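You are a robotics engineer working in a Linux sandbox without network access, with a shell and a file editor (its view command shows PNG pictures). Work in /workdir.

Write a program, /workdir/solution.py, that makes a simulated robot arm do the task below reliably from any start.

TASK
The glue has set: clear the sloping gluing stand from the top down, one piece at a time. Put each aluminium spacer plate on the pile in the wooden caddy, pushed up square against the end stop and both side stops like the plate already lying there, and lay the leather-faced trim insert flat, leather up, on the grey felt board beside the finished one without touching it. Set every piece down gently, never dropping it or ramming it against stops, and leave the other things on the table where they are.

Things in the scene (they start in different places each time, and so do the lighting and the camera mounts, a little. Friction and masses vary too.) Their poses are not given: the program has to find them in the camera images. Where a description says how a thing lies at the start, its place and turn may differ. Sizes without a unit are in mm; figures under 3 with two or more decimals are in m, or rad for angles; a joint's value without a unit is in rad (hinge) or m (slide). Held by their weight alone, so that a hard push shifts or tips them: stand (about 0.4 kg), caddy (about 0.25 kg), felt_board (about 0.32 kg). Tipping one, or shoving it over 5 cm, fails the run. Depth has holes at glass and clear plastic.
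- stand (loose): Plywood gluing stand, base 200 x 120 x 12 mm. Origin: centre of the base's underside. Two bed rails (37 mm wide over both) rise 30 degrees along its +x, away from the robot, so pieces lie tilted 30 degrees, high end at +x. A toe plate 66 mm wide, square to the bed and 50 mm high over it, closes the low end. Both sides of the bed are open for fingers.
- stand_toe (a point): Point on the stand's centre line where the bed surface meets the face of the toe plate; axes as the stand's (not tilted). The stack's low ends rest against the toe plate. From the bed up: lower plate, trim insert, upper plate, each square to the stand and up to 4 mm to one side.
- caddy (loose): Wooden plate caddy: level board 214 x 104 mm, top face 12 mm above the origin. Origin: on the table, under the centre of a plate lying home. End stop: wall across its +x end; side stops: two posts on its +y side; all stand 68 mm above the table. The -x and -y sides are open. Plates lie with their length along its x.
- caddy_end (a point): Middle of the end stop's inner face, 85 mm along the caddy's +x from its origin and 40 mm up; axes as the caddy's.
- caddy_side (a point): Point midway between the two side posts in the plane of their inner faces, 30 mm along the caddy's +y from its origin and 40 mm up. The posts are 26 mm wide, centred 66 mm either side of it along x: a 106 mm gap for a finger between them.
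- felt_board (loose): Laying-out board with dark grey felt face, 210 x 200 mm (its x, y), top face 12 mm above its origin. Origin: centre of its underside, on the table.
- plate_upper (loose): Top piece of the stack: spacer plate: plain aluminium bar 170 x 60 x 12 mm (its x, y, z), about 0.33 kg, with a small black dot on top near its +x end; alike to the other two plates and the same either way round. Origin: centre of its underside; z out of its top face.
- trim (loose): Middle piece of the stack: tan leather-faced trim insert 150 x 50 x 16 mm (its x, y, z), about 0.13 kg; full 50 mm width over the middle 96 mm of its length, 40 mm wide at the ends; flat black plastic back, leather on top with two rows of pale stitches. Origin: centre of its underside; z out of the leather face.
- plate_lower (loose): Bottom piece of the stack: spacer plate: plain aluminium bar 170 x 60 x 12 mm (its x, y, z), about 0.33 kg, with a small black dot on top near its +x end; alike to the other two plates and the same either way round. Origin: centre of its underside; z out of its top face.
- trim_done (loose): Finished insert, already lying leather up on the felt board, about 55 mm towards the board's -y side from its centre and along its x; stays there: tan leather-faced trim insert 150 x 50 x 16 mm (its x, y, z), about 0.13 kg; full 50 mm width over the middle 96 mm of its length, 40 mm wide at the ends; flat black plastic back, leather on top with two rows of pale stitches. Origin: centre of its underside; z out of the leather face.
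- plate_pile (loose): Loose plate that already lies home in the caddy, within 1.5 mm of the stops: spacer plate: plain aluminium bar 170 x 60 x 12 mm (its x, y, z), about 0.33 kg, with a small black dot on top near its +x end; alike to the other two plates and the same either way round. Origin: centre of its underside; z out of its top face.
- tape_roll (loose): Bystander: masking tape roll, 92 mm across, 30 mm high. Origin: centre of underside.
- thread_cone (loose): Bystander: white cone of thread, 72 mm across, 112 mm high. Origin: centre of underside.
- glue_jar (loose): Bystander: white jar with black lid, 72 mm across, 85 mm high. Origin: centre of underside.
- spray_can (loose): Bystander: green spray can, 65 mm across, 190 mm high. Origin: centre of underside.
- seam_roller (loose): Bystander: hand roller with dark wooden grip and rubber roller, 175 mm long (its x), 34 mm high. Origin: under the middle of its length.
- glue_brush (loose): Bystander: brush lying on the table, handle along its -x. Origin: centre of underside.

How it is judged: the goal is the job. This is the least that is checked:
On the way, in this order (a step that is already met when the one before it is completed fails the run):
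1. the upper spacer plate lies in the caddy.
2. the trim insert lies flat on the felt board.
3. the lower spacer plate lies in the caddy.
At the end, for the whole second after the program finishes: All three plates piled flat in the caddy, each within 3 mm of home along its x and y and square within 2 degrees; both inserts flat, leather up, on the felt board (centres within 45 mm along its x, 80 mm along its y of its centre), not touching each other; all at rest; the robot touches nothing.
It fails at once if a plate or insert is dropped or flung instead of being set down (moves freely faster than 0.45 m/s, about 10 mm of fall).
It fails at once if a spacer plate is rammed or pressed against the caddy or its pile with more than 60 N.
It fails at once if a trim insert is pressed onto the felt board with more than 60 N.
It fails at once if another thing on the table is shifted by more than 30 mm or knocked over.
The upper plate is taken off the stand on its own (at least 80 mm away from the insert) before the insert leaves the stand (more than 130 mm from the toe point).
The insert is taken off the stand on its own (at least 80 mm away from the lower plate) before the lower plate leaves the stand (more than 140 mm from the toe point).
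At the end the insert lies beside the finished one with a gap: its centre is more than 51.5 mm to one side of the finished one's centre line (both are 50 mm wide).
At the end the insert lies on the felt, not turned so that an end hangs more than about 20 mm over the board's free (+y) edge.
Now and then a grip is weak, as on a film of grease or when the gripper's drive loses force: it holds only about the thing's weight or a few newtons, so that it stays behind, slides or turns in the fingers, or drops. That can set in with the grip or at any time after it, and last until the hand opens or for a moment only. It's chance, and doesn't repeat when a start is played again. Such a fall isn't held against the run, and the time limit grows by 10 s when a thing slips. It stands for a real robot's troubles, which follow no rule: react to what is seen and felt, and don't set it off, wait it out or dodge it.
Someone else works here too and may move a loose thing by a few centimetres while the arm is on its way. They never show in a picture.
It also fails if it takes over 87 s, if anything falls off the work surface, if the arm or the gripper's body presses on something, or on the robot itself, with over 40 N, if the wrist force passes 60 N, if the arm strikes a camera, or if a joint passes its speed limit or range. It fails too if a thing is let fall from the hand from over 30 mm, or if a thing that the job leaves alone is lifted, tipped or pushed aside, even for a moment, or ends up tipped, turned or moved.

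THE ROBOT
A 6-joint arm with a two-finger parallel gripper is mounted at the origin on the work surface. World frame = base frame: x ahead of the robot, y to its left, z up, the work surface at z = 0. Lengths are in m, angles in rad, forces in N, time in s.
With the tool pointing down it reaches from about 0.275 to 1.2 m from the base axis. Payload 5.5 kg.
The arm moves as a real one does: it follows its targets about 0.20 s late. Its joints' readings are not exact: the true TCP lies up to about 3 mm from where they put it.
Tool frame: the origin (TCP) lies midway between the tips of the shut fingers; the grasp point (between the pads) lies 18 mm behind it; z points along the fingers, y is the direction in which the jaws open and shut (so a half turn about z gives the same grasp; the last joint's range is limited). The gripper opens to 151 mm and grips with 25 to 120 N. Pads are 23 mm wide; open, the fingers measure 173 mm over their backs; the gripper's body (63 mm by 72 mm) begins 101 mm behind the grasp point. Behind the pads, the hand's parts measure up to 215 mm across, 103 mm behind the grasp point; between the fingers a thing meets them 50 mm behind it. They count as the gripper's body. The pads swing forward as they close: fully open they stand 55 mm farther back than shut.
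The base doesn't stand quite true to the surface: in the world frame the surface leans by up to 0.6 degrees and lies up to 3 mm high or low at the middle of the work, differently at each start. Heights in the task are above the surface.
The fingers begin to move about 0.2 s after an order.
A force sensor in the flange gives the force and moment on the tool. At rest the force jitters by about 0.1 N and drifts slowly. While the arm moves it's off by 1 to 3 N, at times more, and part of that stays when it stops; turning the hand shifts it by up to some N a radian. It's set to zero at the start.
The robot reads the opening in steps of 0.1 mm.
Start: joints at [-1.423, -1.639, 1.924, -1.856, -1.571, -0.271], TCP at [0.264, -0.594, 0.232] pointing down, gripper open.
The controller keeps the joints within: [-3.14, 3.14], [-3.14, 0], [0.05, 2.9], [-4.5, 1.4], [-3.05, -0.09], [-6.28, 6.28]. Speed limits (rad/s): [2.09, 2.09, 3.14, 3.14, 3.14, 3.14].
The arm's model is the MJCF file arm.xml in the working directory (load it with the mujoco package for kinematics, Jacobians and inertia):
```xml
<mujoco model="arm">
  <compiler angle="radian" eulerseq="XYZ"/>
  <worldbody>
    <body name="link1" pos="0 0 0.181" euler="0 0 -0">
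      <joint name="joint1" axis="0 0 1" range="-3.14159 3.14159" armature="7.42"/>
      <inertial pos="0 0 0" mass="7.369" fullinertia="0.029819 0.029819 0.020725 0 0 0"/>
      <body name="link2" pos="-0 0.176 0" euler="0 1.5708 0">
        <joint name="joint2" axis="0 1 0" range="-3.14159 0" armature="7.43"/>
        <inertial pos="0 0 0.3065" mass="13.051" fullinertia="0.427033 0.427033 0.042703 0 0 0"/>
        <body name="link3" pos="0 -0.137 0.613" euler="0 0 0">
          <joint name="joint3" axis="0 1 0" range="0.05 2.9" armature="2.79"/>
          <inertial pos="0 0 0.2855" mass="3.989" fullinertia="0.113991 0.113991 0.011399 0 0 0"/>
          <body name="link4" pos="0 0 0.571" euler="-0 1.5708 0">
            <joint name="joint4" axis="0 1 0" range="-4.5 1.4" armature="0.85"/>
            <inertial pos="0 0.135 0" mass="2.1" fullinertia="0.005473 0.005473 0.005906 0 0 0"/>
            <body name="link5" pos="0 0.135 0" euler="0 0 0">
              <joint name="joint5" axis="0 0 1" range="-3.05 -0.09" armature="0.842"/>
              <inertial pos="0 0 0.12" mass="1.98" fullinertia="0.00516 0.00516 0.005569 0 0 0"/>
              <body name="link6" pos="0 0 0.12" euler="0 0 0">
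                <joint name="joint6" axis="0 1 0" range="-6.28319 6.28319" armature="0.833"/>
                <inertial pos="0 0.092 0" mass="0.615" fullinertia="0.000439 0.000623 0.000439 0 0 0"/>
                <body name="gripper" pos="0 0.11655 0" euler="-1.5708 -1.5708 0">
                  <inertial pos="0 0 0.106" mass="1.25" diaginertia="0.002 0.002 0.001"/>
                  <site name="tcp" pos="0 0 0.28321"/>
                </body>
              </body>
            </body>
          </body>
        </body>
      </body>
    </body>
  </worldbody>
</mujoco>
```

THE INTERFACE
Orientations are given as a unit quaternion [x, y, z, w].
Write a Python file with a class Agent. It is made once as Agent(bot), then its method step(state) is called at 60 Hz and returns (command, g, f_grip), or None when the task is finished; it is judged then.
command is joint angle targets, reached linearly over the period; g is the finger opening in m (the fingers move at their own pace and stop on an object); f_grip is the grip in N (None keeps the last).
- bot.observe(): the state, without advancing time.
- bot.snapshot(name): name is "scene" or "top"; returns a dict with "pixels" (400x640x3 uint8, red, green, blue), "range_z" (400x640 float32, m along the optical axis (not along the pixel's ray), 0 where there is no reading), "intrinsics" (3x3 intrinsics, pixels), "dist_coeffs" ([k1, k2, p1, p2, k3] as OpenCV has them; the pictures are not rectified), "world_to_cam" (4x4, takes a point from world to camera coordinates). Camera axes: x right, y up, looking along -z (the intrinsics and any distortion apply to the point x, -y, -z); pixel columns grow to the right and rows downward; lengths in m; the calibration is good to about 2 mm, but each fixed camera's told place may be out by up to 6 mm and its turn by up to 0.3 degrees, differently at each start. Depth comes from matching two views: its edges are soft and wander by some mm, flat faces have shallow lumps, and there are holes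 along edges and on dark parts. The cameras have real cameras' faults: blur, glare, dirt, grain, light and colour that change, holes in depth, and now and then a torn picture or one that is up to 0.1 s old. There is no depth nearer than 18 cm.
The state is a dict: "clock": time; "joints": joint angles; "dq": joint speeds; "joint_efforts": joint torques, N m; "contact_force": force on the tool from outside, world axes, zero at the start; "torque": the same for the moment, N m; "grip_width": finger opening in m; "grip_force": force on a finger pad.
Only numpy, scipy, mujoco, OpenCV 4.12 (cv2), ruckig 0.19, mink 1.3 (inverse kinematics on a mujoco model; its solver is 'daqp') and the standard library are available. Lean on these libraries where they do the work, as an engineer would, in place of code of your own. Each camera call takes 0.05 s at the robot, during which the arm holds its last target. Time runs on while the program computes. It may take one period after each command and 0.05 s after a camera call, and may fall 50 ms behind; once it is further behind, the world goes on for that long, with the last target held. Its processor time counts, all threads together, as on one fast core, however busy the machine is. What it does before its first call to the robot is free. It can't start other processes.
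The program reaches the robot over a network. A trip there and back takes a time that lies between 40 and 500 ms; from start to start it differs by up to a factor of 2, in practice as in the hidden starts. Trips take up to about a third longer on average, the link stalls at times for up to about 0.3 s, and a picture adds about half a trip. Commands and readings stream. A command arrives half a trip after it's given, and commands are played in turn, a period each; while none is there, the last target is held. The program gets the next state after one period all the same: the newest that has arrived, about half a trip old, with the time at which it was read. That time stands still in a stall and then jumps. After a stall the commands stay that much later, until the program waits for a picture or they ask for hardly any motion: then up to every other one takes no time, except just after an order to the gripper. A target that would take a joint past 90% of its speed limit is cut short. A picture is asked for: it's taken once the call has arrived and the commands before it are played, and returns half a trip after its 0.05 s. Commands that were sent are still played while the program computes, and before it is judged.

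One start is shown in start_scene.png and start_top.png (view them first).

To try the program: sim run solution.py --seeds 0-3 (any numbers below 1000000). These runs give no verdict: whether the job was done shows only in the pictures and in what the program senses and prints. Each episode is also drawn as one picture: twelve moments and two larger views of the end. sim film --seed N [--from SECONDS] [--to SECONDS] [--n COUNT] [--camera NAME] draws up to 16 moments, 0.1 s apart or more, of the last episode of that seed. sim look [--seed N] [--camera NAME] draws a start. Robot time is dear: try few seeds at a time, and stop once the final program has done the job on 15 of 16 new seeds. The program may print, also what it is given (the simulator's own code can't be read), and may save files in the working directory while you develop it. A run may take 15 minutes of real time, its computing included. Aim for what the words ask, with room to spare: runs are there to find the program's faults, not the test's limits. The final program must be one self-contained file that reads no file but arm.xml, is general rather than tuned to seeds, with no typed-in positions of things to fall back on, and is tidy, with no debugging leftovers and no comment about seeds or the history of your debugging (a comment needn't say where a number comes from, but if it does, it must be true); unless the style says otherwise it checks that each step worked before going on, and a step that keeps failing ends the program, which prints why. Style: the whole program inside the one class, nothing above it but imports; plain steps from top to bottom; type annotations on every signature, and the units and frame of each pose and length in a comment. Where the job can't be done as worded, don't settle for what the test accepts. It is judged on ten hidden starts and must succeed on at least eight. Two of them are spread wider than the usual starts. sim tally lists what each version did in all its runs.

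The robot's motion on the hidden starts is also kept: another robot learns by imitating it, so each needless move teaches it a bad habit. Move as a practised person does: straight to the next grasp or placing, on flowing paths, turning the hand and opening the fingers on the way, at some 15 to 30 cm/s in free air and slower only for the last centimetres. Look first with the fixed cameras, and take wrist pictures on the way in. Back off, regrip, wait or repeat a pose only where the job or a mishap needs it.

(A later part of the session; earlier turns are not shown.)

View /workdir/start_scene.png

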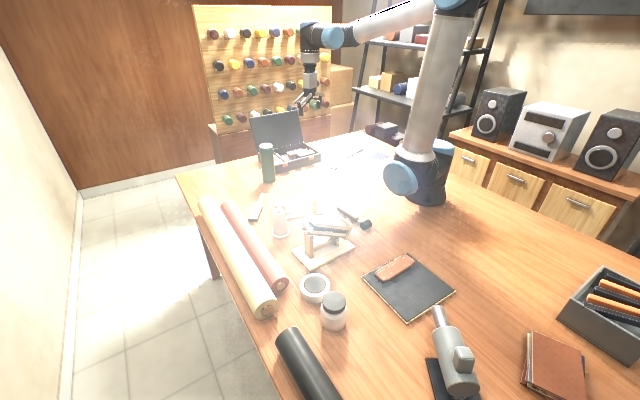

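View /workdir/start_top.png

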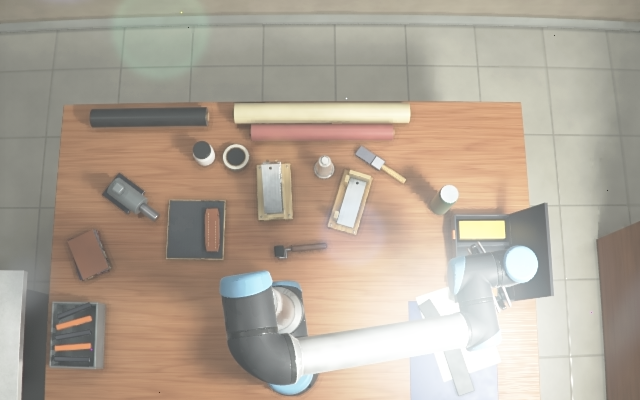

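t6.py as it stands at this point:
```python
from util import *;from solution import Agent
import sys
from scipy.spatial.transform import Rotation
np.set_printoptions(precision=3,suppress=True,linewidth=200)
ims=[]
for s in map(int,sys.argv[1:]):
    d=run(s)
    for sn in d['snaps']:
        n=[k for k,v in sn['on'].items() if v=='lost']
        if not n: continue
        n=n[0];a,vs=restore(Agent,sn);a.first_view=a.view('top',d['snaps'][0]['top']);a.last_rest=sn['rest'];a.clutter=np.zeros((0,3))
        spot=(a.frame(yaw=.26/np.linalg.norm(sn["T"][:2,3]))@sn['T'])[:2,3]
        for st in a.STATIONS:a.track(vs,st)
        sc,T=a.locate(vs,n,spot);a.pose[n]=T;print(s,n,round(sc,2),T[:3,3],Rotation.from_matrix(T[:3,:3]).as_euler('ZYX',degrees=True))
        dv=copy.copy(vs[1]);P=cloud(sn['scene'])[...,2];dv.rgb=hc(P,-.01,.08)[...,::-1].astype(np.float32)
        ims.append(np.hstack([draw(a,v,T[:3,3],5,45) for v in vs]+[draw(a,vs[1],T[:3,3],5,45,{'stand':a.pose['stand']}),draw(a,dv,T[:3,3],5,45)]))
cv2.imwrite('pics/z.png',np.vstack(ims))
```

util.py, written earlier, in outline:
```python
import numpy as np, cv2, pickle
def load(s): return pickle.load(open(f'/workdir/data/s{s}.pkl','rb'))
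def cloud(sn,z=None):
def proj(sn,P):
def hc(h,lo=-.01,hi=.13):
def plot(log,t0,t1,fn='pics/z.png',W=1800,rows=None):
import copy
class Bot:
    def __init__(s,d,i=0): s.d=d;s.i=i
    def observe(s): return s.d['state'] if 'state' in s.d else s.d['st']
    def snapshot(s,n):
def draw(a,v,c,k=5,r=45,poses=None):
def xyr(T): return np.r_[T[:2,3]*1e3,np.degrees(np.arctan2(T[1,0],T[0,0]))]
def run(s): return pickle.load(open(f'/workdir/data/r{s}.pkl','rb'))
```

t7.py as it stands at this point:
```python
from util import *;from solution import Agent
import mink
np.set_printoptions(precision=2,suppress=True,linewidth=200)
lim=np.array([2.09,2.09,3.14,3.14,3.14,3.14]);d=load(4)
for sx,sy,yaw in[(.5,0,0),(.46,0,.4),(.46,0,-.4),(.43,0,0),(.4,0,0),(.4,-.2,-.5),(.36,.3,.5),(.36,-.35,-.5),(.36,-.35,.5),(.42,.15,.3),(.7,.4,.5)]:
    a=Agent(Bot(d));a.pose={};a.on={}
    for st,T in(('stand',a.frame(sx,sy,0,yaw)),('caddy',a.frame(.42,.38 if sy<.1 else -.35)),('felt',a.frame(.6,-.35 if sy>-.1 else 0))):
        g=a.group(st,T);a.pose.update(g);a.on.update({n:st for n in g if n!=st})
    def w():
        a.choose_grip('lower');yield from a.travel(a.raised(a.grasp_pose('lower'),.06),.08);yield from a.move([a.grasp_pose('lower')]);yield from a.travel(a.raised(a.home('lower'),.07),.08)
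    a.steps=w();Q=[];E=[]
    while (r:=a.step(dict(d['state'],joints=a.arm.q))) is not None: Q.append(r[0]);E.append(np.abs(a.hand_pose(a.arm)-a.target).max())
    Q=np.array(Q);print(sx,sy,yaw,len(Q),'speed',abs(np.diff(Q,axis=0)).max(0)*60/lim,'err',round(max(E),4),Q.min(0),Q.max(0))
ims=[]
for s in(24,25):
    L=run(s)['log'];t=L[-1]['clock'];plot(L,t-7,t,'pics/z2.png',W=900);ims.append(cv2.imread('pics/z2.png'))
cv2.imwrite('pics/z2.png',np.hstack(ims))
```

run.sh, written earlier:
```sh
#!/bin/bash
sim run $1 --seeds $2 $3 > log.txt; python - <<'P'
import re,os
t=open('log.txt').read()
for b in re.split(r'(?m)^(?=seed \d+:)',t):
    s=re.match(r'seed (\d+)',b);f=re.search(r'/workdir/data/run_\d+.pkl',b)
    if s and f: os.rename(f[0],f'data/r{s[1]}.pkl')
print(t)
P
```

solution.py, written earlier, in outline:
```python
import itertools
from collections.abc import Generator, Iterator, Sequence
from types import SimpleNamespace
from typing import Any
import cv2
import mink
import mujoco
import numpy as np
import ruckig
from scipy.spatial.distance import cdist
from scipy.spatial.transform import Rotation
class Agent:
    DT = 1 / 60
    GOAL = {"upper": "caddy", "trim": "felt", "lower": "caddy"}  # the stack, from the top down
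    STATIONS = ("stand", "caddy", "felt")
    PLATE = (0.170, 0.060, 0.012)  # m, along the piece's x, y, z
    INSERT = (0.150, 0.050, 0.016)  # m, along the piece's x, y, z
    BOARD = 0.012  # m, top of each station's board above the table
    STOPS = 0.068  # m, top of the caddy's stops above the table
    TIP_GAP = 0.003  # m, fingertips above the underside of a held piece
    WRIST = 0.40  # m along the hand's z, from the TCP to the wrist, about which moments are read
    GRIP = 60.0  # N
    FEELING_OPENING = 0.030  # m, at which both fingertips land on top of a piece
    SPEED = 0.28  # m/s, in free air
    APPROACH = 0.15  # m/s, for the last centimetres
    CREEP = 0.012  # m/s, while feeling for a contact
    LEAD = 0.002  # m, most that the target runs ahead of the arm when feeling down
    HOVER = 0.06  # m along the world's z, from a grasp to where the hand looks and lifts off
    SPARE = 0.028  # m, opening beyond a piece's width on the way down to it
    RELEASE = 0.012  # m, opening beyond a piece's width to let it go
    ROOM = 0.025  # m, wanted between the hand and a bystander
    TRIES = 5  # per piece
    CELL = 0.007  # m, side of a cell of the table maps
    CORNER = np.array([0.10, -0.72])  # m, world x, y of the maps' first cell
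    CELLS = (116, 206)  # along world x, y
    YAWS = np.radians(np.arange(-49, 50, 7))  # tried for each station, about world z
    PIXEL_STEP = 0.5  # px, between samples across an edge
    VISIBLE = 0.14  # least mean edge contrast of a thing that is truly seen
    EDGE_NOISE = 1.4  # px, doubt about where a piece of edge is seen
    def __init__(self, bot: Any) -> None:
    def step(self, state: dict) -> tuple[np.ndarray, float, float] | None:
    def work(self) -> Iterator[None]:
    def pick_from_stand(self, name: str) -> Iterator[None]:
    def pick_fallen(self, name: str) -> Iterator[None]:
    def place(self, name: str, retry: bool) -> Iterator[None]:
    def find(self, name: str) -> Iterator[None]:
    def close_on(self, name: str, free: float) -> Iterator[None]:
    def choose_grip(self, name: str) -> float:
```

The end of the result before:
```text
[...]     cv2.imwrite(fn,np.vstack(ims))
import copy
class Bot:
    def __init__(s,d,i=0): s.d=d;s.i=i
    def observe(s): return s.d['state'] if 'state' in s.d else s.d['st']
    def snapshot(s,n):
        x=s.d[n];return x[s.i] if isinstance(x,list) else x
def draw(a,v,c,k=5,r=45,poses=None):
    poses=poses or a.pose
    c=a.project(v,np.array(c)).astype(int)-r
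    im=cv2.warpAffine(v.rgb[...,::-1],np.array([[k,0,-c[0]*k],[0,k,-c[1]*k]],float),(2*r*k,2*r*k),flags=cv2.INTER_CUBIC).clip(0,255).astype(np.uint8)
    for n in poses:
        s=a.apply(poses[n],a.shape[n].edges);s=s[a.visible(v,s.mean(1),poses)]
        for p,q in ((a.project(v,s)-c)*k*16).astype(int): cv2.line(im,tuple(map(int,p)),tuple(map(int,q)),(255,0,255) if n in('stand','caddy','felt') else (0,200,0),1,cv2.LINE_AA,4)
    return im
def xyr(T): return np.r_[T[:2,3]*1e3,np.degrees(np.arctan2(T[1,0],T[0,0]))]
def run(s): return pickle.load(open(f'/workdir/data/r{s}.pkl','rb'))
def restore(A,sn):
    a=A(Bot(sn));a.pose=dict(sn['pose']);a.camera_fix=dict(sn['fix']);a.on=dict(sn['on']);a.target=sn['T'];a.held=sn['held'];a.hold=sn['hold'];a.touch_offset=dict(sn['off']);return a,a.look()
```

```bash
cd /workdir && sed -n '755,925p' solution.py
```

```bash
cd /workdir && export OPENBLAS_NUM_THREADS=1 && cp solution.py v_before.py && python t6.py 30 31 32 33; cat run.sh; cat mishap.py mishap2.py | head -50
```

```text
        if name == "trim":
            self.pose.update(stayed)

    def locate(self, views: Sequence[SimpleNamespace], name: str, spot: np.ndarray) -> tuple[float, np.ndarray]:
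        """Best score and pose for a piece that fell near `spot` (m, world x, y)."""
        top, scene = views
        _, _, thickness = self.size(name)
        cloud = self.levelled_cloud(scene)
        cloud = cloud[np.linalg.norm(cloud[:, :2] - spot, axis=1) < 0.35]
        cloud[:, 2] += self.table_height()
        guesses = [self.last_rest[1], self.home(name)]
        for outline in self.new_outlines(top, name, spot):
            guesses += self.rest_poses(top, cloud, name, outline)

        views, fits = [top, scene, *self.unshaded([top])], [(0.0, np.eye(4))]
        for guess in guesses:
            poses = {**self.pose, name: guess}
            self.slide(views, [name], poses, 0.015, 0.15, 13)
            self.refine(views, [name], poses, self.freedoms([name], poses[name], x=0.004, y=0.004, yaw=0.05))
            pose = poses[name]
            offsets = [(np.linalg.inv(pose) @ other)[:3, 3] for other in self.pose.values()]
            if any((abs(offset) < [0.03, 0.02, 0.007]).all() for offset in offsets):
                continue  # that is another piece
            local = self.apply(np.linalg.inv(pose), cloud)
            off_face = local[(abs(local[:, :2]) < [0.065, 0.018]).all(1), 2] - thickness
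            on_face = (abs(off_face) < 0.006).sum() / (len(off_face) + 20)
            fits.append((self.contrast(views, [name], poses) + 0.25 * on_face, pose))
        return max(fits, key=lambda fit: fit[0])

    def new_outlines(self, top: SimpleNamespace, name: str, spot: np.ndarray) -> list[np.ndarray]:
        """Poses of outlines of the piece's size that the top camera did not see at the start."""
        cell, count = 0.003, 180  # m; cells along each side of the searched square
        xy = spot + (np.indices((count, count)).reshape(2, -1).T - count // 2) * cell
        points = np.c_[xy, np.full(len(xy), 0.03)]
        pixels = self.project(top, points).astype(np.float32).reshape(count, count, 2)
        fields = []  # edges as complex numbers: strength, and twice the normal's angle
        for view in (self.first_view, top):
            image = cv2.GaussianBlur(cv2.remap(view.rgb, pixels, None, cv2.INTER_LINEAR), (0, 0), 0.8)
            field = ((np.gradient(image, axis=0) + 1j * np.gradient(image, axis=1)) ** 2).sum(2)
            fields.append(field / (cv2.dilate(abs(field), np.ones((3, 3))) + 12 * np.median(abs(field)) + 1))
        field = fields[1] * (1 - cv2.dilate(abs(fields[0]), np.ones((2, 2))))
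        field[self.behind_robot(top, points).reshape(count, count)] = 0

        yaws, scores = np.radians(np.arange(-90, 90, 4)), []
        for yaw in yaws:
            edges = self.apply(self.frame(yaw=yaw), self.shape[name].edges)[..., :2] / cell + 32
            along = (edges[:, 1] - edges[:, 0]) @ [1, 1j]
            marks = np.rint(np.linspace(edges[:, 0], edges[:, 1], 8)).astype(int)
            kernel = np.zeros((65, 65), complex)
            kernel[marks[..., 0], marks[..., 1]] = -((along / abs(along)) ** 2)
            scores.append(sum(cv2.filter2D(part(field).astype(np.float32), -1, part(kernel).astype(np.float32),
                                           borderType=cv2.BORDER_CONSTANT) for part in (np.real, np.imag)))
        return [self.frame(*xy[i * count + j], 0.03, yaws[k])
                for score, k, i, j in self.peaks(np.array(scores), 4) if score > 0.6 * np.max(scores)]

    def rest_poses(self, top: SimpleNamespace, cloud: np.ndarray, name: str, outline: np.ndarray) -> list[np.ndarray]:
        """Poses that give this outline from above: lying level, and sloping as the depth points do."""
        length, width, thickness = self.size(name)
        eye = np.linalg.inv(self.extrinsics(top))[:3, 3]
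        face = np.array([(x, y, 0) for x in np.linspace(-0.4, 0.4, 9) * length for y in (-0.3 * width, 0, 0.3 * width)])
        level = np.median(self.surface(self.pose, self.apply(outline, face))) + thickness
        planes = [np.array([0.0, 0.0, level])]  # z = a x + b y + c of the top face, world frame

        # Depth points inside the outline, as the top camera would see them.
        flattened = eye + (cloud - eye) * ((outline[2, 3] - eye[2]) / (cloud[:, 2:] - eye[2]))
        local = self.apply(np.linalg.inv(outline), flattened)
        inside = cloud[(abs(local[:, :2]) < [0.44 * length, 0.38 * width]).all(1)]
        if len(inside) > 25:
            basis, z = np.c_[inside[:, :2], np.ones(len(inside))], inside[:, 2]
            triples = np.random.default_rng(0).integers(len(z), size=(300, 3))
            trials = (np.linalg.pinv(basis[triples]) @ z[triples, None])[..., 0]
            errors = z - trials @ basis.T
            votes = ((abs(errors) < 0.004).sum(1) - (errors > 0.008).sum(1)) * (np.hypot(*trials.T[:2]) < 1)
            near = abs(errors[votes.argmax()]) < 0.006
            planes.append(np.linalg.lstsq(basis[near], z[near], rcond=None)[0])

        poses = []
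        for a, b, c in planes:
            normal = np.array([-a, -b, 1.0])
            rays = self.apply(outline, np.array([[0, 0, 0], [0.05, 0, 0]])) - eye
            centre, ahead = eye + rays * ((c - normal @ eye) / (rays @ normal))[:, None]
            pose = self.frame(*centre)
            pose[:3, :3] = Rotation.align_vectors([normal, ahead - centre], [[0, 0, 1], [1, 0, 0]], [np.inf, 1])[0].as_matrix()
            yaw, pitch, roll = Rotation.from_matrix(pose[:3, :3]).as_euler("ZYX")
            # Slopes as small as the depth's lumps are taken for none.
            pose = self.frame(*centre, yaw, pitch * (abs(pitch) > 0.05), roll * (abs(roll) > 0.11))
            poses.append(pose @ self.frame(z=-thickness))
        return poses

    def redness(self, view: SimpleNamespace, name: str) -> float:
        """Median red value on an insert's upper face."""
        face = np.array([(x, y, self.INSERT[2]) for x in np.linspace(-0.05, 0.05, 9) for y in (-0.008, 0.008)])
        u, v = np.rint(self.project(view, self.apply(self.pose[name], face))).astype(int).T
        return float(np.median(view.rgb[v, u, 0]))

    def table_height(self) -> float:
        return float(np.mean([self.pose[station][2, 3] for station in self.STATIONS]))

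    def surface(self, poses: dict, points: np.ndarray) -> np.ndarray:
        """World z (m) of the highest model, or else the table, at each world point's x, y."""
        enter, leave = self.crossings(poses, points * [1, 1, 0], np.array([[0.0, 0.0, 1.0]]))
        return np.where(leave > enter, leave, self.table_height()).max(0)

    def members(self, station: str) -> list[str]:
        return [station] + [name for name, place in self.on.items() if place == station]

    def levelled_cloud(self, view: SimpleNamespace) -> np.ndarray:
        """Depth points over the mapped area: world x, y and height above the table (m)."""
        if view.name not in self.rays:
            pixels = np.indices(view.depth.shape, np.float32)[::-1].reshape(2, -1).T
            rays = cv2.undistortPoints(pixels[:, None], view.matrix, view.distortion)[:, 0]
            self.rays[view.name] = np.c_[rays, np.ones(len(rays), np.float32)]
        points = self.apply(np.linalg.inv(self.extrinsics(view)), self.rays[view.name] * view.depth.reshape(-1, 1))
        index = (points[:, :2] - self.CORNER) / self.CELL
        points = points[((index > 0) & (index < self.CELLS)).all(1) & (points[:, 2] > -0.06) & (points[:, 2] < 0.225)]
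        basis, z = np.c_[points[:, :2], np.ones(len(points))], points[:, 2]
        table = np.array([0, 0, np.median(z)])
        for band in (0.025, 0.015, 0.010):
            near = np.flatnonzero(abs(z - basis @ table) < band)[::7]
            table = np.linalg.lstsq(basis[near], z[near], rcond=None)[0]
        return np.c_[points[:, :2], z - basis @ table]

    def height_sums(self, points: np.ndarray) -> np.ndarray:
        """Per map cell, the sum of the depth points' heights (m), and their number."""
        flat = np.ravel_multi_index(self.cells(points).T, self.CELLS)
        sums = [np.bincount(flat, w, np.prod(self.CELLS)).reshape(self.CELLS) for w in (points[:, 2], None)]
        return cv2.GaussianBlur(np.dstack(sums).astype(np.float32), (0, 0), 0.7)

    def candidates(self, station: str, image: np.ndarray, valid: np.ndarray) -> list[tuple[float, np.ndarray]]:
        """The best few matches of a station's template on a table map: likeness and pose."""
        def total(values: np.ndarray, kernel: np.ndarray) -> np.ndarray:
            return cv2.filter2D((values * valid).astype(np.float32), -1, kernel, borderType=cv2.BORDER_CONSTANT)

        scores = []
        for template, window in self.templates[station]:
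            count = total(valid, window) + 1
            a, b = total(image, window), total(valid, template)
            seen = (total(image**2, window) - a * a / count).clip(0)
            wanted = (total(valid, template**2) - b * b / count).clip(0) + 0.05 * (template**2).sum()
            # Heights must match in size too; the felt's darkness depends on the light.
            scale = np.sqrt((seen + 0.002 * count) * wanted) if station == "felt" else (seen + wanted) / 2
            scores.append((total(image, template) - a * b / count) / scale * (count > 0.6 * window.sum()))
        return [(likeness, self.frame(*(self.CORNER + self.CELL * np.array([i, j])), yaw=self.YAWS[k]))
                for likeness, k, i, j in self.peaks(np.array(scores), 5)]

    @staticmethod
    def peaks(scores: np.ndarray, count: int) -> list[tuple[float, int, int, int]]:
        """The highest separate peaks in a stack of maps: value, layer, row, column."""
        best, found = scores.max(0), []
        for _ in range(count):
            i, j = map(int, np.unravel_index(best.argmax(), best.shape))
            found.append((float(best[i, j]), int(scores[:, i, j].argmax()), i, j))
            cv2.circle(best, (j, i), 5, -1, -1)
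        return found

    # ------------------------------------------------------------- edge fitting

    def freedoms(self, names: Sequence[str], pivot: np.ndarray, **spans: float) -> list[SimpleNamespace]:
        """Ways in which things (or a camera) may move: along (m) or about (rad) the pivot's axes."""
        axes = ("x", "y", "z", "roll", "pitch", "yaw")
        return [SimpleNamespace(names=names, pivot=pivot, axis=axes.index(axis), span=span, amount=0.0)
                for axis, span in spans.items()]

    def displace(self, poses: dict, free: Sequence[SimpleNamespace], amounts: np.ndarray) -> None:
        for way, amount in zip(free, amounts):
            way.amount += amount
            twist, local = np.eye(6)[way.axis] * amount, np.eye(4)
            local[:3, :3], local[:3, 3] = cv2.Rodrigues(twist[3:])[0], twist[:3]
            change = way.pivot @ local @ np.linalg.inv(way.pivot)
            for name in way.names:
                if name in self.camera_fix:
```

```text
30 upper 0.51 [ 0.537 -0.041  0.023] [-13.202  -0.182  -0.194]
30 upper 0.49 [ 0.537 -0.041  0.023] [-13.274   0.      0.   ]
30 upper 0.5 [ 0.537 -0.041  0.023] [-13.289   0.      0.   ]
30 upper 0.49 [ 0.537 -0.041  0.023] [-13.208  -0.182  -0.194]
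31 upper 0.53 [0.561 0.304 0.026] [-11.055  -0.092   0.248]
31 upper 0.53 [0.561 0.304 0.026] [-11.084  -0.092   0.248]
31 upper 0.56 [0.561 0.304 0.026] [-10.911  -0.093   0.248]
31 upper 0.53 [0.561 0.304 0.026] [-11.05   -0.092   0.248]
32 trim 0.52 [ 0.586 -0.004  0.102] [ -0.398 -29.891  -3.037]
33 upper 0.55 [0.527 0.155 0.023] [ 1.213  0.049 -0.053]
33 upper 0.57 [0.527 0.155 0.023] [0.999 0.    0.   ]
33 upper 0.58 [0.527 0.155 0.023] [1.009 0.    0.   ]
33 upper 0.58 [0.527 0.155 0.023] [1.014 0.    0.   ]
#!/bin/bash
sim run $1 --seeds $2 $3 > log.txt; python - <<'P'
import re,os
t=open('log.txt').read()
for b in re.split(r'(?m)^(?=seed \d+:)',t):
    s=re.match(r'seed (\d+)',b);f=re.search(r'/workdir/data/run_\d+.pkl',b)
    if s and f and os.path.exists(f[0]): os.rename(f[0],f'data/r{s[1]}.pkl')
print(t)
P

_Dev=Agent;FINAL=False;CROOK=True
class Agent(_Dev):
    did=set()
    def choose_grip(s,n):
        w=super().choose_grip(n)
        if n=='lower' and 'tilt' not in s.did and CROOK:
            s.true_hold=s.hold;s.rng2=np.random.default_rng();p=s.rng2.choice([-.25,.25,.12]);print('CROOKED',p);s.hold=s.frame(pitch=p)@s.hold
        return w
    def way_clear(s,n,o):
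        r=super().way_clear(n,o);print('CLEAR',r.round(3),s.fingers_blocked(n,s.grasp_pose(n),o),o,s.hold[0,3]);return r
    def place(s,n,r0):
        if n=='lower' and 'tilt' not in s.did and CROOK: s.did.add('tilt');s.hold=s.true_hold;s.grip_width+=.001
        if n!='lower' and n not in s.did:
            s.did.add(n);rng=np.random.default_rng()
            for _ in range(500):
                f=rng.uniform(.6,1);xy=(1-f)*s.pose['stand'][:2,3]+f*s.home(n)[:2,3]+rng.normal(0,.03,2)
                T=s.frame(*xy,0,rng.uniform(-.7,.7));pts=s.apply(T,np.array([(x,y,0) for x in np.linspace(-.095,.095,15) for y in np.linspace(-.055,.055,9)]))
                others={k:v for k,v in s.pose.items() if k!=n};z=s.surface(others,pts).max()
                if .008<z<.033 and cdist(pts[:,:2],s.clutter[:,:2]).min()>.04 and xy[0]<.56 and np.linalg.norm(xy-s.pose['stand'][:2,3])>.15: break
            T[2,3]=z;print('LEFT',n,T[:3,3].round(3),round(np.degrees(s.heading(T)),1))
            yield from s.travel(s.raised(T,.08)@np.linalg.inv(s.hold),s.opening)
            yield from s.move([s.raised(T,.012)@np.linalg.inv(s.hold)]);r=yield from s.settle()
            yield from s.feel_down(r[2]+6,.05);s.held=None
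            yield from s.open_to(s.size(n)[1]+.012,s.size(n)[1]+.007);yield from s.move([s.raised(s.target,.12)])
            s.on[n]='lost';s.pose[n]=s.frame(*rng.normal(0,.03,2),.12)@T;raise RuntimeError('staged')
        yield from super().place(n,r0)

_Dev=Agent;FINAL=False;CROOK=True
class Agent(_Dev):
    did=set()
    def choose_grip(s,n):
        w=super().choose_grip(n)
        if n=='lower' and 'tilt' not in s.did and CROOK:
            s.true_hold=s.hold;s.rng2=np.random.default_rng();p=s.rng2.choice([-.1,.1]);print('CROOKED',p);s.hold=s.frame(pitch=p)@s.hold
        return w
    def way_clear(s,n,o):
        r=super().way_clear(n,o);print('CLEAR',r.round(3),s.fingers_blocked(n,s.grasp_pose(n),o),o,s.hold[0,3]);return r
    def place(s,n,r0):
        if n=='lower' and 'tilt' not in s.did and CROOK: s.did.add('tilt');s.hold=s.true_hold;s.grip_width+=.001
        if n!='lower' and n not in s.did:
            s.did.add(n);rng=np.random.default_rng()
            k=rng.integers(3);print('KIND',k)
            if n=='trim': T=s.home(n)@s.frame(rng.uniform(-.02,.02),rng.uniform(-.03,0),0,rng.uniform(-.2,.2));z=s.pose['felt'][2,3]+.028
            else:
                T=s.home(n)@[s.frame(-.013,-.013,0,.04),s.frame(-.02,-.025,0,-.15),s.frame(.012,-.012,0,pitch=-.24)][k];z=T[2,3]+(.028 if k==2 else 0)
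            T[2,3]=z;print('LEFT',n,T[:3,3].round(3),round(np.degrees(s.heading(T)),1))
            yield from s.travel(s.raised(T,.08)@np.linalg.inv(s.hold),s.opening)
            yield from s.move([s.raised(T,.012)@np.linalg.inv(s.hold)]);r=yield from s.settle()
            yield from s.feel_down(r[2]+6,.05);s.held=None
```

```bash
cd /workdir && export OPENBLAS_NUM_THREADS=1 && cat > t7.py <<'E'
from util import *;from solution import Agent
import sys
from scipy.spatial.transform import Rotation
np.set_printoptions(precision=3,suppress=True,linewidth=200)
for s in map(int,sys.argv[1:]):
    d=run(s)
    for sn in [x for x in d['snaps'] if 'lost' in x['on'].values()][:2]:
        n=[k for k,v in sn['on'].items() if v=='lost']
        name=n[0];self,views=restore(Agent,sn);a=self;a.first_view=a.view('top',d['snaps'][0]['top']);a.last_rest=sn['rest'];a.clutter=np.zeros((0,3))
        spot=(a.frame(yaw=.26/np.linalg.norm(sn["T"][:2,3]))@sn['T'])[:2,3]
        for st in a.STATIONS:a.track(views,st)
        top, scene = views
        _, _, thickness = self.size(name)
        cloud = self.levelled_cloud(scene)
        cloud[:, 2] += self.table_height()
        guesses = [self.last_rest[1], self.home(name)]
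        for outline in self.new_outlines(top, name, spot):
            guesses += self.rest_poses(top, cloud, name, outline)
        views = [top, scene, *self.unshaded([top])]
        print(s,name,spot)
        for guess in guesses:
            poses = {**self.pose, name: guess}
            self.slide(views, [name], poses, 0.015, 0.15, 13)
            self.refine(views, [name], poses, self.freedoms([name], poses[name], x=0.004, y=0.004, yaw=0.05))
            pose = poses[name]
            offsets = [(np.linalg.inv(pose) @ other)[:3, 3] for other in self.pose.values()]
            oth=any((abs(offset) < [0.03, 0.02, 0.007]).all() for offset in offsets)
            local = self.apply(np.linalg.inv(pose), cloud)
            off_face = local[(abs(local[:, :2]) < [0.065, 0.018]).all(1), 2] - thickness
            on_face = (abs(off_face) < 0.006).sum() / (len(off_face) + 20)
            print('   ',pose[:3,3],Rotation.from_matrix(pose[:3,:3]).as_euler('ZYX',degrees=True).round(0),oth,'c %.2f'%self.contrast(views,[name],poses),[round(self.contrast([v],[name],poses),2) for v in views],'on %.2f n %d med %.1f'%(on_face,len(off_face),1e3*np.median(off_face) if len(off_face) else 0),'dist %.2f'%np.linalg.norm(pose[:2,3]-spot))
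E
python t7.py 20 21 22 23 24 25 26 28 29 30 31 32 33
```

```text
20 upper [ 0.456 -0.234]
    [ 0.523 -0.113  0.111] [  1. -30.  -0.] False c 0.32 [0.41, 0.09, 0.29] on 0.01 n 386 med -102.8 dist 0.14
    [ 0.509 -0.386  0.025] [17.  0. -0.] False c 0.39 [0.39, -0.04, 0.46] on 0.01 n 54 med -16.0 dist 0.16
    [ 0.474 -0.267 -0.   ] [8. 0. 0.] False c 0.53 [0.59, 0.19, 0.46] on 0.47 n 23 med -1.0 dist 0.04
    [ 0.474 -0.267  0.004] [ 8. -7. -0.] False c 0.55 [0.6, 0.12, 0.51] on 0.49 n 23 med 0.4 dist 0.04
    [ 0.473 -0.267 -0.   ] [8. 0. 0.] False c 0.52 [0.56, 0.2, 0.45] on 0.47 n 23 med -1.0 dist 0.04
    [ 0.474 -0.267  0.004] [ 8. -7. -0.] False c 0.54 [0.58, 0.12, 0.51] on 0.49 n 23 med 0.5 dist 0.04
    [ 0.474 -0.267 -0.   ] [8. 0. 0.] False c 0.53 [0.59, 0.19, 0.46] on 0.47 n 23 med -1.0 dist 0.04
    [ 0.474 -0.268 -0.004] [7. 3. 0.] False c 0.46 [0.52, 0.14, 0.4] on 0.47 n 23 med -0.1 dist 0.04
    [ 0.449 -0.271 -0.   ] [8. 0. 0.] False c 0.36 [0.43, 0.08, 0.29] on 0.58 n 39 med -3.0 dist 0.04
    [ 0.456 -0.269  0.003] [ 9. -9. -0.] False c 0.42 [0.46, 0.15, 0.34] on 0.63 n 39 med 0.6 dist 0.04
20 trim [0.548 0.094]
    [ 0.542 -0.107  0.103] [ -7. -30.   3.] False c 0.11 [0.04, 0.1, 0.07] on 0.00 n 502 med -96.1 dist 0.20
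    [0.513 0.246 0.01 ] [-13.  -0.  -0.] False c -0.01 [0.03, -0.0, -0.05] on 0.00 n 279 med -16.6 dist 0.16
    [ 0.534  0.092 -0.   ] [9. 0. 0.] False c 0.38 [0.49, 0.17, 0.33] on 0.88 n 207 med 0.6 dist 0.01
    [0.535 0.093 0.001] [9. 0. 0.] False c 0.42 [0.52, 0.21, 0.36] on 0.89 n 206 med -0.3 dist 0.01
    [ 0.535  0.093 -0.   ] [9. 0. 0.] False c 0.40 [0.51, 0.15, 0.35] on 0.88 n 207 med 0.6 dist 0.01
    [0.535 0.093 0.   ] [9. 0. 0.] False c 0.40 [0.51, 0.18, 0.35] on 0.89 n 207 med 0.3 dist 0.01
    [ 0.537  0.093 -0.   ] [9. 0. 0.] False c 0.34 [0.47, 0.13, 0.27] on 0.88 n 204 med 0.6 dist 0.01
    [0.536 0.093 0.001] [9. 0. 0.] False c 0.38 [0.48, 0.21, 0.3] on 0.88 n 206 med -0.6 dist 0.01
    [ 0.519  0.09  -0.   ] [9. 0. 0.] False c 0.25 [0.32, 0.12, 0.21] on 0.86 n 193 med 0.2 dist 0.03
    [ 0.519  0.09  -0.001] [9. 0. 0.] False c 0.24 [0.31, 0.1, 0.2] on 0.85 n 193 med 0.9 dist 0.03
21 upper [ 0.474 -0.113]
    [ 0.449 -0.292  0.124] [-12. -30.  -1.] False c 0.23 [0.33, 0.04, 0.26] on 0.00 n 275 med -110.4 dist 0.18
    [ 0.502 -0.021  0.025] [-14.   0.   0.] False c 0.54 [0.55, 0.06, 0.62] on 0.06 n 144 med -12.8 dist 0.10
    [ 0.471 -0.119  0.001] [-32.   0.   0.] False c 0.63 [0.68, 0.37, 0.59] on 0.76 n 139 med -2.4 dist 0.01
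    [ 0.472 -0.12  -0.002] [-32.   0.   0.] False c 0.60 [0.67, 0.28, 0.59] on 0.81 n 139 med 0.4 dist 0.01
    [ 0.471 -0.119  0.001] [-31.   0.   0.] False c 0.63 [0.67, 0.37, 0.58] on 0.76 n 138 med -2.5 dist 0.01
    [ 0.471 -0.119 -0.001] [-32.   0.   0.] False c 0.61 [0.65, 0.34, 0.59] on 0.81 n 139 med -0.3 dist 0.01
    [ 0.487 -0.129  0.001] [-31.   0.   0.] False c 0.48 [0.55, 0.3, 0.4] on 0.71 n 137 med -2.7 dist 0.02
    [ 0.488 -0.129 -0.002] [-31.   0.   0.] False c 0.43 [0.53, 0.16, 0.4] on 0.78 n 137 med 0.1 dist 0.02
    [ 0.432 -0.095  0.001] [-32.   0.   0.] False c 0.41 [0.43, 0.26, 0.38] on 0.69 n 121 med -2.5 dist 0.05
    [ 0.432 -0.095 -0.002] [-32.   0.   0.] False c 0.38 [0.43, 0.12, 0.39] on 0.78 n 121 med 0.1 dist 0.05
21 trim [0.47  0.183]
    [ 0.45  -0.287  0.105] [-12. -30.  -1.] False c 0.15 [0.15, 0.04, 0.18] on 0.00 n 334 med -93.4 dist 0.47
    [0.593 0.335 0.014] [11.  0.  0.] False c 0.01 [-0.01, 0.02, 0.03] on 0.00 n 414 med -17.6 dist 0.20
    [0.487 0.183 0.001] [-10.   0.   0.] False c 0.30 [0.41, -0.02, 0.37] on 0.40 n 231 med 6.3 dist 0.02
    [0.487 0.184 0.007] [-9. -0. 11.] False c 0.41 [0.5, 0.19, 0.39] on 0.83 n 221 med 0.0 dist 0.02
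    [0.487 0.183 0.001] [-9.  0.  0.] False c 0.31 [0.42, -0.02, 0.39] on 0.40 n 226 med 6.3 dist 0.02
    [0.487 0.184 0.007] [-9. -0. 11.] False c 0.39 [0.47, 0.18, 0.36] on 0.82 n 225 med 0.1 dist 0.02
    [0.516 0.179 0.001] [-9.  0.  0.] False c 0.15 [0.22, -0.04, 0.18] on 0.37 n 270 med 4.5 dist 0.05
    [0.505 0.181 0.007] [-11.   0.  10.] False c 0.21 [0.31, 0.06, 0.17] on 0.71 n 257 med -0.6 dist 0.03
22 upper [ 0.494 -0.054]
    [ 0.497 -0.237  0.123] [  6. -30.  -0.] False c 0.15 [0.12, 0.08, 0.18] on 0.00 n 310 med -100.1 dist 0.18
    [0.574 0.03  0.023] [11.  0.  0.] False c 0.53 [0.56, 0.05, 0.57] on 0.13 n 137 med -8.8 dist 0.12
    [ 0.569 -0.059 -0.001] [11.  0.  0.] False c 0.56 [0.61, 0.38, 0.45] on 0.75 n 164 med -2.6 dist 0.08
    [ 0.569 -0.059 -0.003] [11.  0.  0.] False c 0.51 [0.64, 0.15, 0.43] on 0.85 n 164 med -0.2 dist 0.08
    [ 0.569 -0.059 -0.001] [11.  0.  0.] False c 0.56 [0.62, 0.37, 0.45] on 0.75 n 166 med -2.5 dist 0.07
    [ 0.569 -0.059 -0.003] [11.  0.  0.] False c 0.52 [0.63, 0.21, 0.44] on 0.84 n 165 med -0.7 dist 0.08
    [ 0.569 -0.059 -0.001] [11.  0.  0.] False c 0.56 [0.63, 0.39, 0.44] on 0.75 n 164 med -2.6 dist 0.08
    [ 0.57  -0.059 -0.003] [11.  0.  0.] False c 0.50 [0.64, 0.1, 0.43] on 0.86 n 164 med 0.3 dist 0.08
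    [ 0.554 -0.062 -0.001] [11.  0.  0.] False c 0.40 [0.52, 0.24, 0.27] on 0.79 n 167 med -2.1 dist 0.06
    [ 0.555 -0.062 -0.002] [11.  0.  0.] False c 0.39 [0.54, 0.16, 0.26] on 0.85 n 168 med -0.7 dist 0.06
22 trim [0.462 0.411]
    [ 0.496 -0.23   0.104] [  4. -30.   1.] False c 0.18 [0.16, 0.03, 0.24] on 0.00 n 387 med -91.4 dist 0.64
    [0.442 0.333 0.012] [1. 0. 0.] False c 0.29 [0.46, 0.28, 0.02] on 0.91 n 334 med 0.9 dist 0.08
    [0.442 0.333 0.011] [3. 0. 0.] False c 0.35 [0.53, 0.41, -0.02] on 0.91 n 334 med 1.2 dist 0.08
    [0.442 0.334 0.013] [3. 0. 0.] False c 0.32 [0.5, 0.36, -0.02] on 0.91 n 335 med -0.0 dist 0.08
    [0.442 0.333 0.011] [3. 0. 0.] False c 0.36 [0.51, 0.43, -0.02] on 0.91 n 334 med 1.3 dist 0.08
    [0.442 0.334 0.012] [3. 0. 0.] False c 0.31 [0.48, 0.35, -0.0] on 0.91 n 333 med 0.1 dist 0.08
    [0.441 0.334 0.011] [3. 0. 0.] False c 0.34 [0.53, 0.39, -0.03] on 0.91 n 338 med 1.2 dist 0.08
    [0.441 0.333 0.012] [3. 0. 0.] False c 0.31 [0.49, 0.34, -0.02] on 0.91 n 334 med 0.3 dist 0.08
23 upper [0.416 0.279]
    [0.461 0.056 0.114] [-18. -30.   2.] False c 0.09 [0.08, 0.1, -0.04] on 0.00 n 420 med -104.0 dist 0.23
    [0.419 0.336 0.023] [-10.  -0.  -0.] False c 0.50 [0.47, 0.18, 0.6] on 0.07 n 247 med -11.6 dist 0.06
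    [ 0.465  0.212 -0.001] [12.  0.  0.] False c 0.55 [0.6, 0.45, 0.41] on 0.92 n 258 med 0.4 dist 0.08
    [ 0.465  0.212 -0.001] [12.  0.  0.] False c 0.55 [0.6, 0.44, 0.41] on 0.92 n 258 med 0.5 dist 0.08
    [ 0.432  0.206 -0.001] [12.  0.  0.] False c 0.32 [0.41, 0.21, 0.22] on 0.86 n 221 med -0.7 dist 0.07
    [ 0.432  0.205 -0.001] [12.  0.  0.] False c 0.30 [0.4, 0.18, 0.22] on 0.88 n 221 med 0.1 dist 0.07
23 trim [ 0.467 -0.125]
    [0.475 0.049 0.104] [-14. -30.  -0.] False c 0.13 [0.19, -0.09, 0.2] on 0.00 n 402 med -92.4 dist 0.17
    [ 0.454 -0.133  0.011] [ 8. -0. -0.] False c 0.19 [0.16, 0.2, 0.15] on 0.82 n 112 med 0.2 dist 0.02
    [ 0.455 -0.137  0.011] [16.  0.  0.] False c 0.29 [0.54, 0.23, -0.04] on 0.80 n 115 med 0.1 dist 0.02
    [ 0.455 -0.137  0.012] [16.  0.  0.] False c 0.30 [0.55, 0.27, -0.03] on 0.80 n 115 med -0.5 dist 0.02
    [ 0.456 -0.136  0.011] [15.  0.  0.] False c 0.27 [0.52, 0.24, -0.06] on 0.81 n 114 med 0.1 dist 0.02
    [ 0.456 -0.136  0.012] [15.  0.  0.] False c 0.29 [0.55, 0.27, -0.05] on 0.81 n 115 med -0.5 dist 0.02
    [ 0.455 -0.137  0.011] [15.  0.  0.] False c 0.27 [0.48, 0.29, -0.07] on 0.81 n 116 med 0.1 dist 0.02
    [ 0.455 -0.137  0.011] [15.  0.  0.] False c 0.29 [0.53, 0.28, -0.04] on 0.81 n 117 med -0.2 dist 0.02
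24 upper [0.529 0.231]
    [0.551 0.099 0.113] [  7. -30.  -3.] False c 0.15 [0.19, 0.0, 0.2] on 0.00 n 763 med -99.1 dist 0.13
    [0.523 0.37  0.025] [-14.  -0.   0.] False c 0.43 [0.39, 0.16, 0.53] on 0.02 n 381 med -13.5 dist 0.14
    [ 0.528  0.268 -0.   ] [-38.   0.   0.] False c 0.42 [0.57, 0.15, 0.38] on 0.42 n 310 med 6.3 dist 0.04
    [0.528 0.267 0.005] [-38.   0.   0.] False c 0.45 [0.6, 0.22, 0.4] on 0.93 n 306 med 0.8 dist 0.04
    [ 0.517  0.277 -0.   ] [-38.   0.   0.] False c 0.30 [0.46, 0.0, 0.32] on 0.38 n 316 med 6.6 dist 0.05
    [0.515 0.276 0.006] [-38.   0.   0.] False c 0.34 [0.48, 0.11, 0.31] on 0.93 n 310 med 0.2 dist 0.05
    [ 0.544  0.256 -0.   ] [-38.   0.   0.] False c 0.26 [0.36, 0.07, 0.26] on 0.54 n 303 med 5.1 dist 0.03
    [0.543 0.255 0.004] [-38.   0.   0.] False c 0.29 [0.37, 0.15, 0.27] on 0.89 n 303 med 0.4 dist 0.03
    [ 0.49   0.298 -0.   ] [-39.   0.   0.] False c 0.26 [0.35, 0.09, 0.24] on 0.33 n 286 med 6.4 dist 0.08
    [0.488 0.297 0.006] [-38.   0.   0.] False c 0.28 [0.37, 0.08, 0.28] on 0.77 n 291 med -0.5 dist 0.08
24 trim [ 0.422 -0.257]
    [0.568 0.084 0.104] [ -1. -30.   1.] False c 0.12 [0.23, -0.06, 0.12] on 0.00 n 509 med -101.0 dist 0.37
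    [ 0.464 -0.275  0.011] [ 8. -0.  0.] False c -0.02 [-0.07, -0.01, 0.04] on 0.23 n 74 med -12.2 dist 0.05
    [ 0.472 -0.23   0.01 ] [-31.   0.   0.] False c 0.42 [0.61, 0.33, 0.16] on 0.58 n 138 med -3.2 dist 0.06
    [ 0.473 -0.231  0.009] [-31.  -3.   0.] False c 0.34 [0.47, 0.24, 0.18] on 0.63 n 142 med -1.8 dist 0.06
    [ 0.454 -0.22   0.01 ] [-29.   0.   0.] False c 0.32 [0.35, 0.25, 0.23] on 0.54 n 129 med -3.9 dist 0.05
    [ 0.455 -0.221  0.008] [-29.  -4.  -0.] False c 0.28 [0.3, 0.15, 0.28] on 0.64 n 126 med -0.9 dist 0.05
    [ 0.472 -0.23   0.01 ] [-31.   0.   0.] False c 0.41 [0.59, 0.34, 0.14] on 0.57 n 141 med -3.3 dist 0.06
    [ 0.472 -0.231  0.009] [-32.   0.   0.] False c 0.41 [0.54, 0.28, 0.21] on 0.62 n 139 med -1.7 dist 0.06
25 upper [ 0.545 -0.048]
    [ 0.462 -0.378  0.126] [  1. -30.  -3.] False c 0.34 [0.42, 0.14, 0.39] on 0.00 n 189 med -113.7 dist 0.34
    [0.455 0.183 0.023] [10.  0. -0.] False c 0.52 [0.44, 0.23, 0.6] on 0.00 n 77 med -13.1 dist 0.25
    [ 0.502 -0.017 -0.001] [-19.   0.   0.] False c 0.42 [0.61, -0.03, 0.41] on 0.04 n 103 med 11.7 dist 0.05
    [ 0.5   -0.019  0.015] [-20.  -9.   0.] False c 0.50 [0.7, 0.11, 0.5] on 0.79 n 96 med 0.1 dist 0.05
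    [ 0.476 -0.009 -0.001] [-19.   0.   0.] False c 0.33 [0.49, -0.01, 0.31] on 0.13 n 103 med 11.2 dist 0.08
    [ 0.476 -0.01   0.01 ] [-20.  -8.   0.] False c 0.36 [0.51, 0.1, 0.31] on 0.79 n 101 med 0.7 dist 0.08
    [ 0.5   -0.018  0.01 ] [-19.   0.   0.] False c 0.44 [0.65, 0.02, 0.43] on 0.64 n 101 med 0.1 dist 0.05
    [ 0.501 -0.019  0.015] [-20.  -9.   0.] False c 0.50 [0.7, 0.09, 0.49] on 0.77 n 97 med -0.3 dist 0.05
    [ 0.475 -0.008 -0.001] [-19.   0.   0.] False c 0.33 [0.48, -0.02, 0.33] on 0.14 n 105 med 11.1 dist 0.08
    [ 0.48  -0.011  0.01 ] [-20. -12.   0.] False c 0.32 [0.5, 0.01, 0.3] on 0.74 n 101 med 1.1 dist 0.07
25 trim [ 0.518 -0.023]
    [ 0.46  -0.373  0.106] [ -6. -30.   1.] False c 0.23 [0.34, -0.02, 0.35] on 0.00 n 224 med -97.5 dist 0.36
    [0.599 0.001 0.011] [16.  0. -0.] False c -0.01 [0.04, -0.06, -0.0] on 0.00 n 198 med -19.8 dist 0.08
    [ 0.551 -0.079  0.026] [14.  0.  0.] False c 0.29 [0.47, 0.26, 0.02] on 0.67 n 205 med -3.3 dist 0.06
    [ 0.551 -0.08   0.024] [14.  0.  0.] False c 0.24 [0.5, 0.08, 0.02] on 0.75 n 184 med -0.4 dist 0.07
    [ 0.551 -0.08   0.026] [12.  0.  0.] False c 0.30 [0.47, 0.3, 0.02] on 0.70 n 187 med -3.1 dist 0.07
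    [ 0.552 -0.081  0.024] [12.  0.  0.] False c 0.22 [0.4, 0.11, 0.04] on 0.77 n 180 med -0.5 dist 0.07
    [ 0.532 -0.085  0.011] [17.  0.  0.] False c 0.14 [0.26, 0.08, 0.02] on 0.03 n 180 med 12.2 dist 0.06
    [ 0.551 -0.082  0.024] [10.  0.  0.] False c 0.24 [0.24, 0.19, 0.2] on 0.76 n 171 med -0.2 dist 0.07
    [ 0.516 -0.09  -0.001] [18.  0.  0.] False c 0.14 [0.24, -0.05, 0.11] on 0.10 n 169 med 22.7 dist 0.07
    [ 0.504 -0.093  0.023] [15.  0.  0.] False c 0.11 [0.15, 0.07, 0.07] on 0.50 n 152 med -1.8 dist 0.07
Traceback (most recent call last):
  File "/workdir/t7.py", line 6, in <module>
    d=run(s)
  File "/workdir/util.py", line 51, in run
    def run(s): return pickle.load(open(f'/workdir/data/r{s}.pkl','rb'))
                                   ~~~~^^^^^^^^^^^^^^^^^^^^^^^^^^^^^^^^
FileNotFoundError: [Errno 2] No such file or directory: '/workdir/data/r26.pkl'
```

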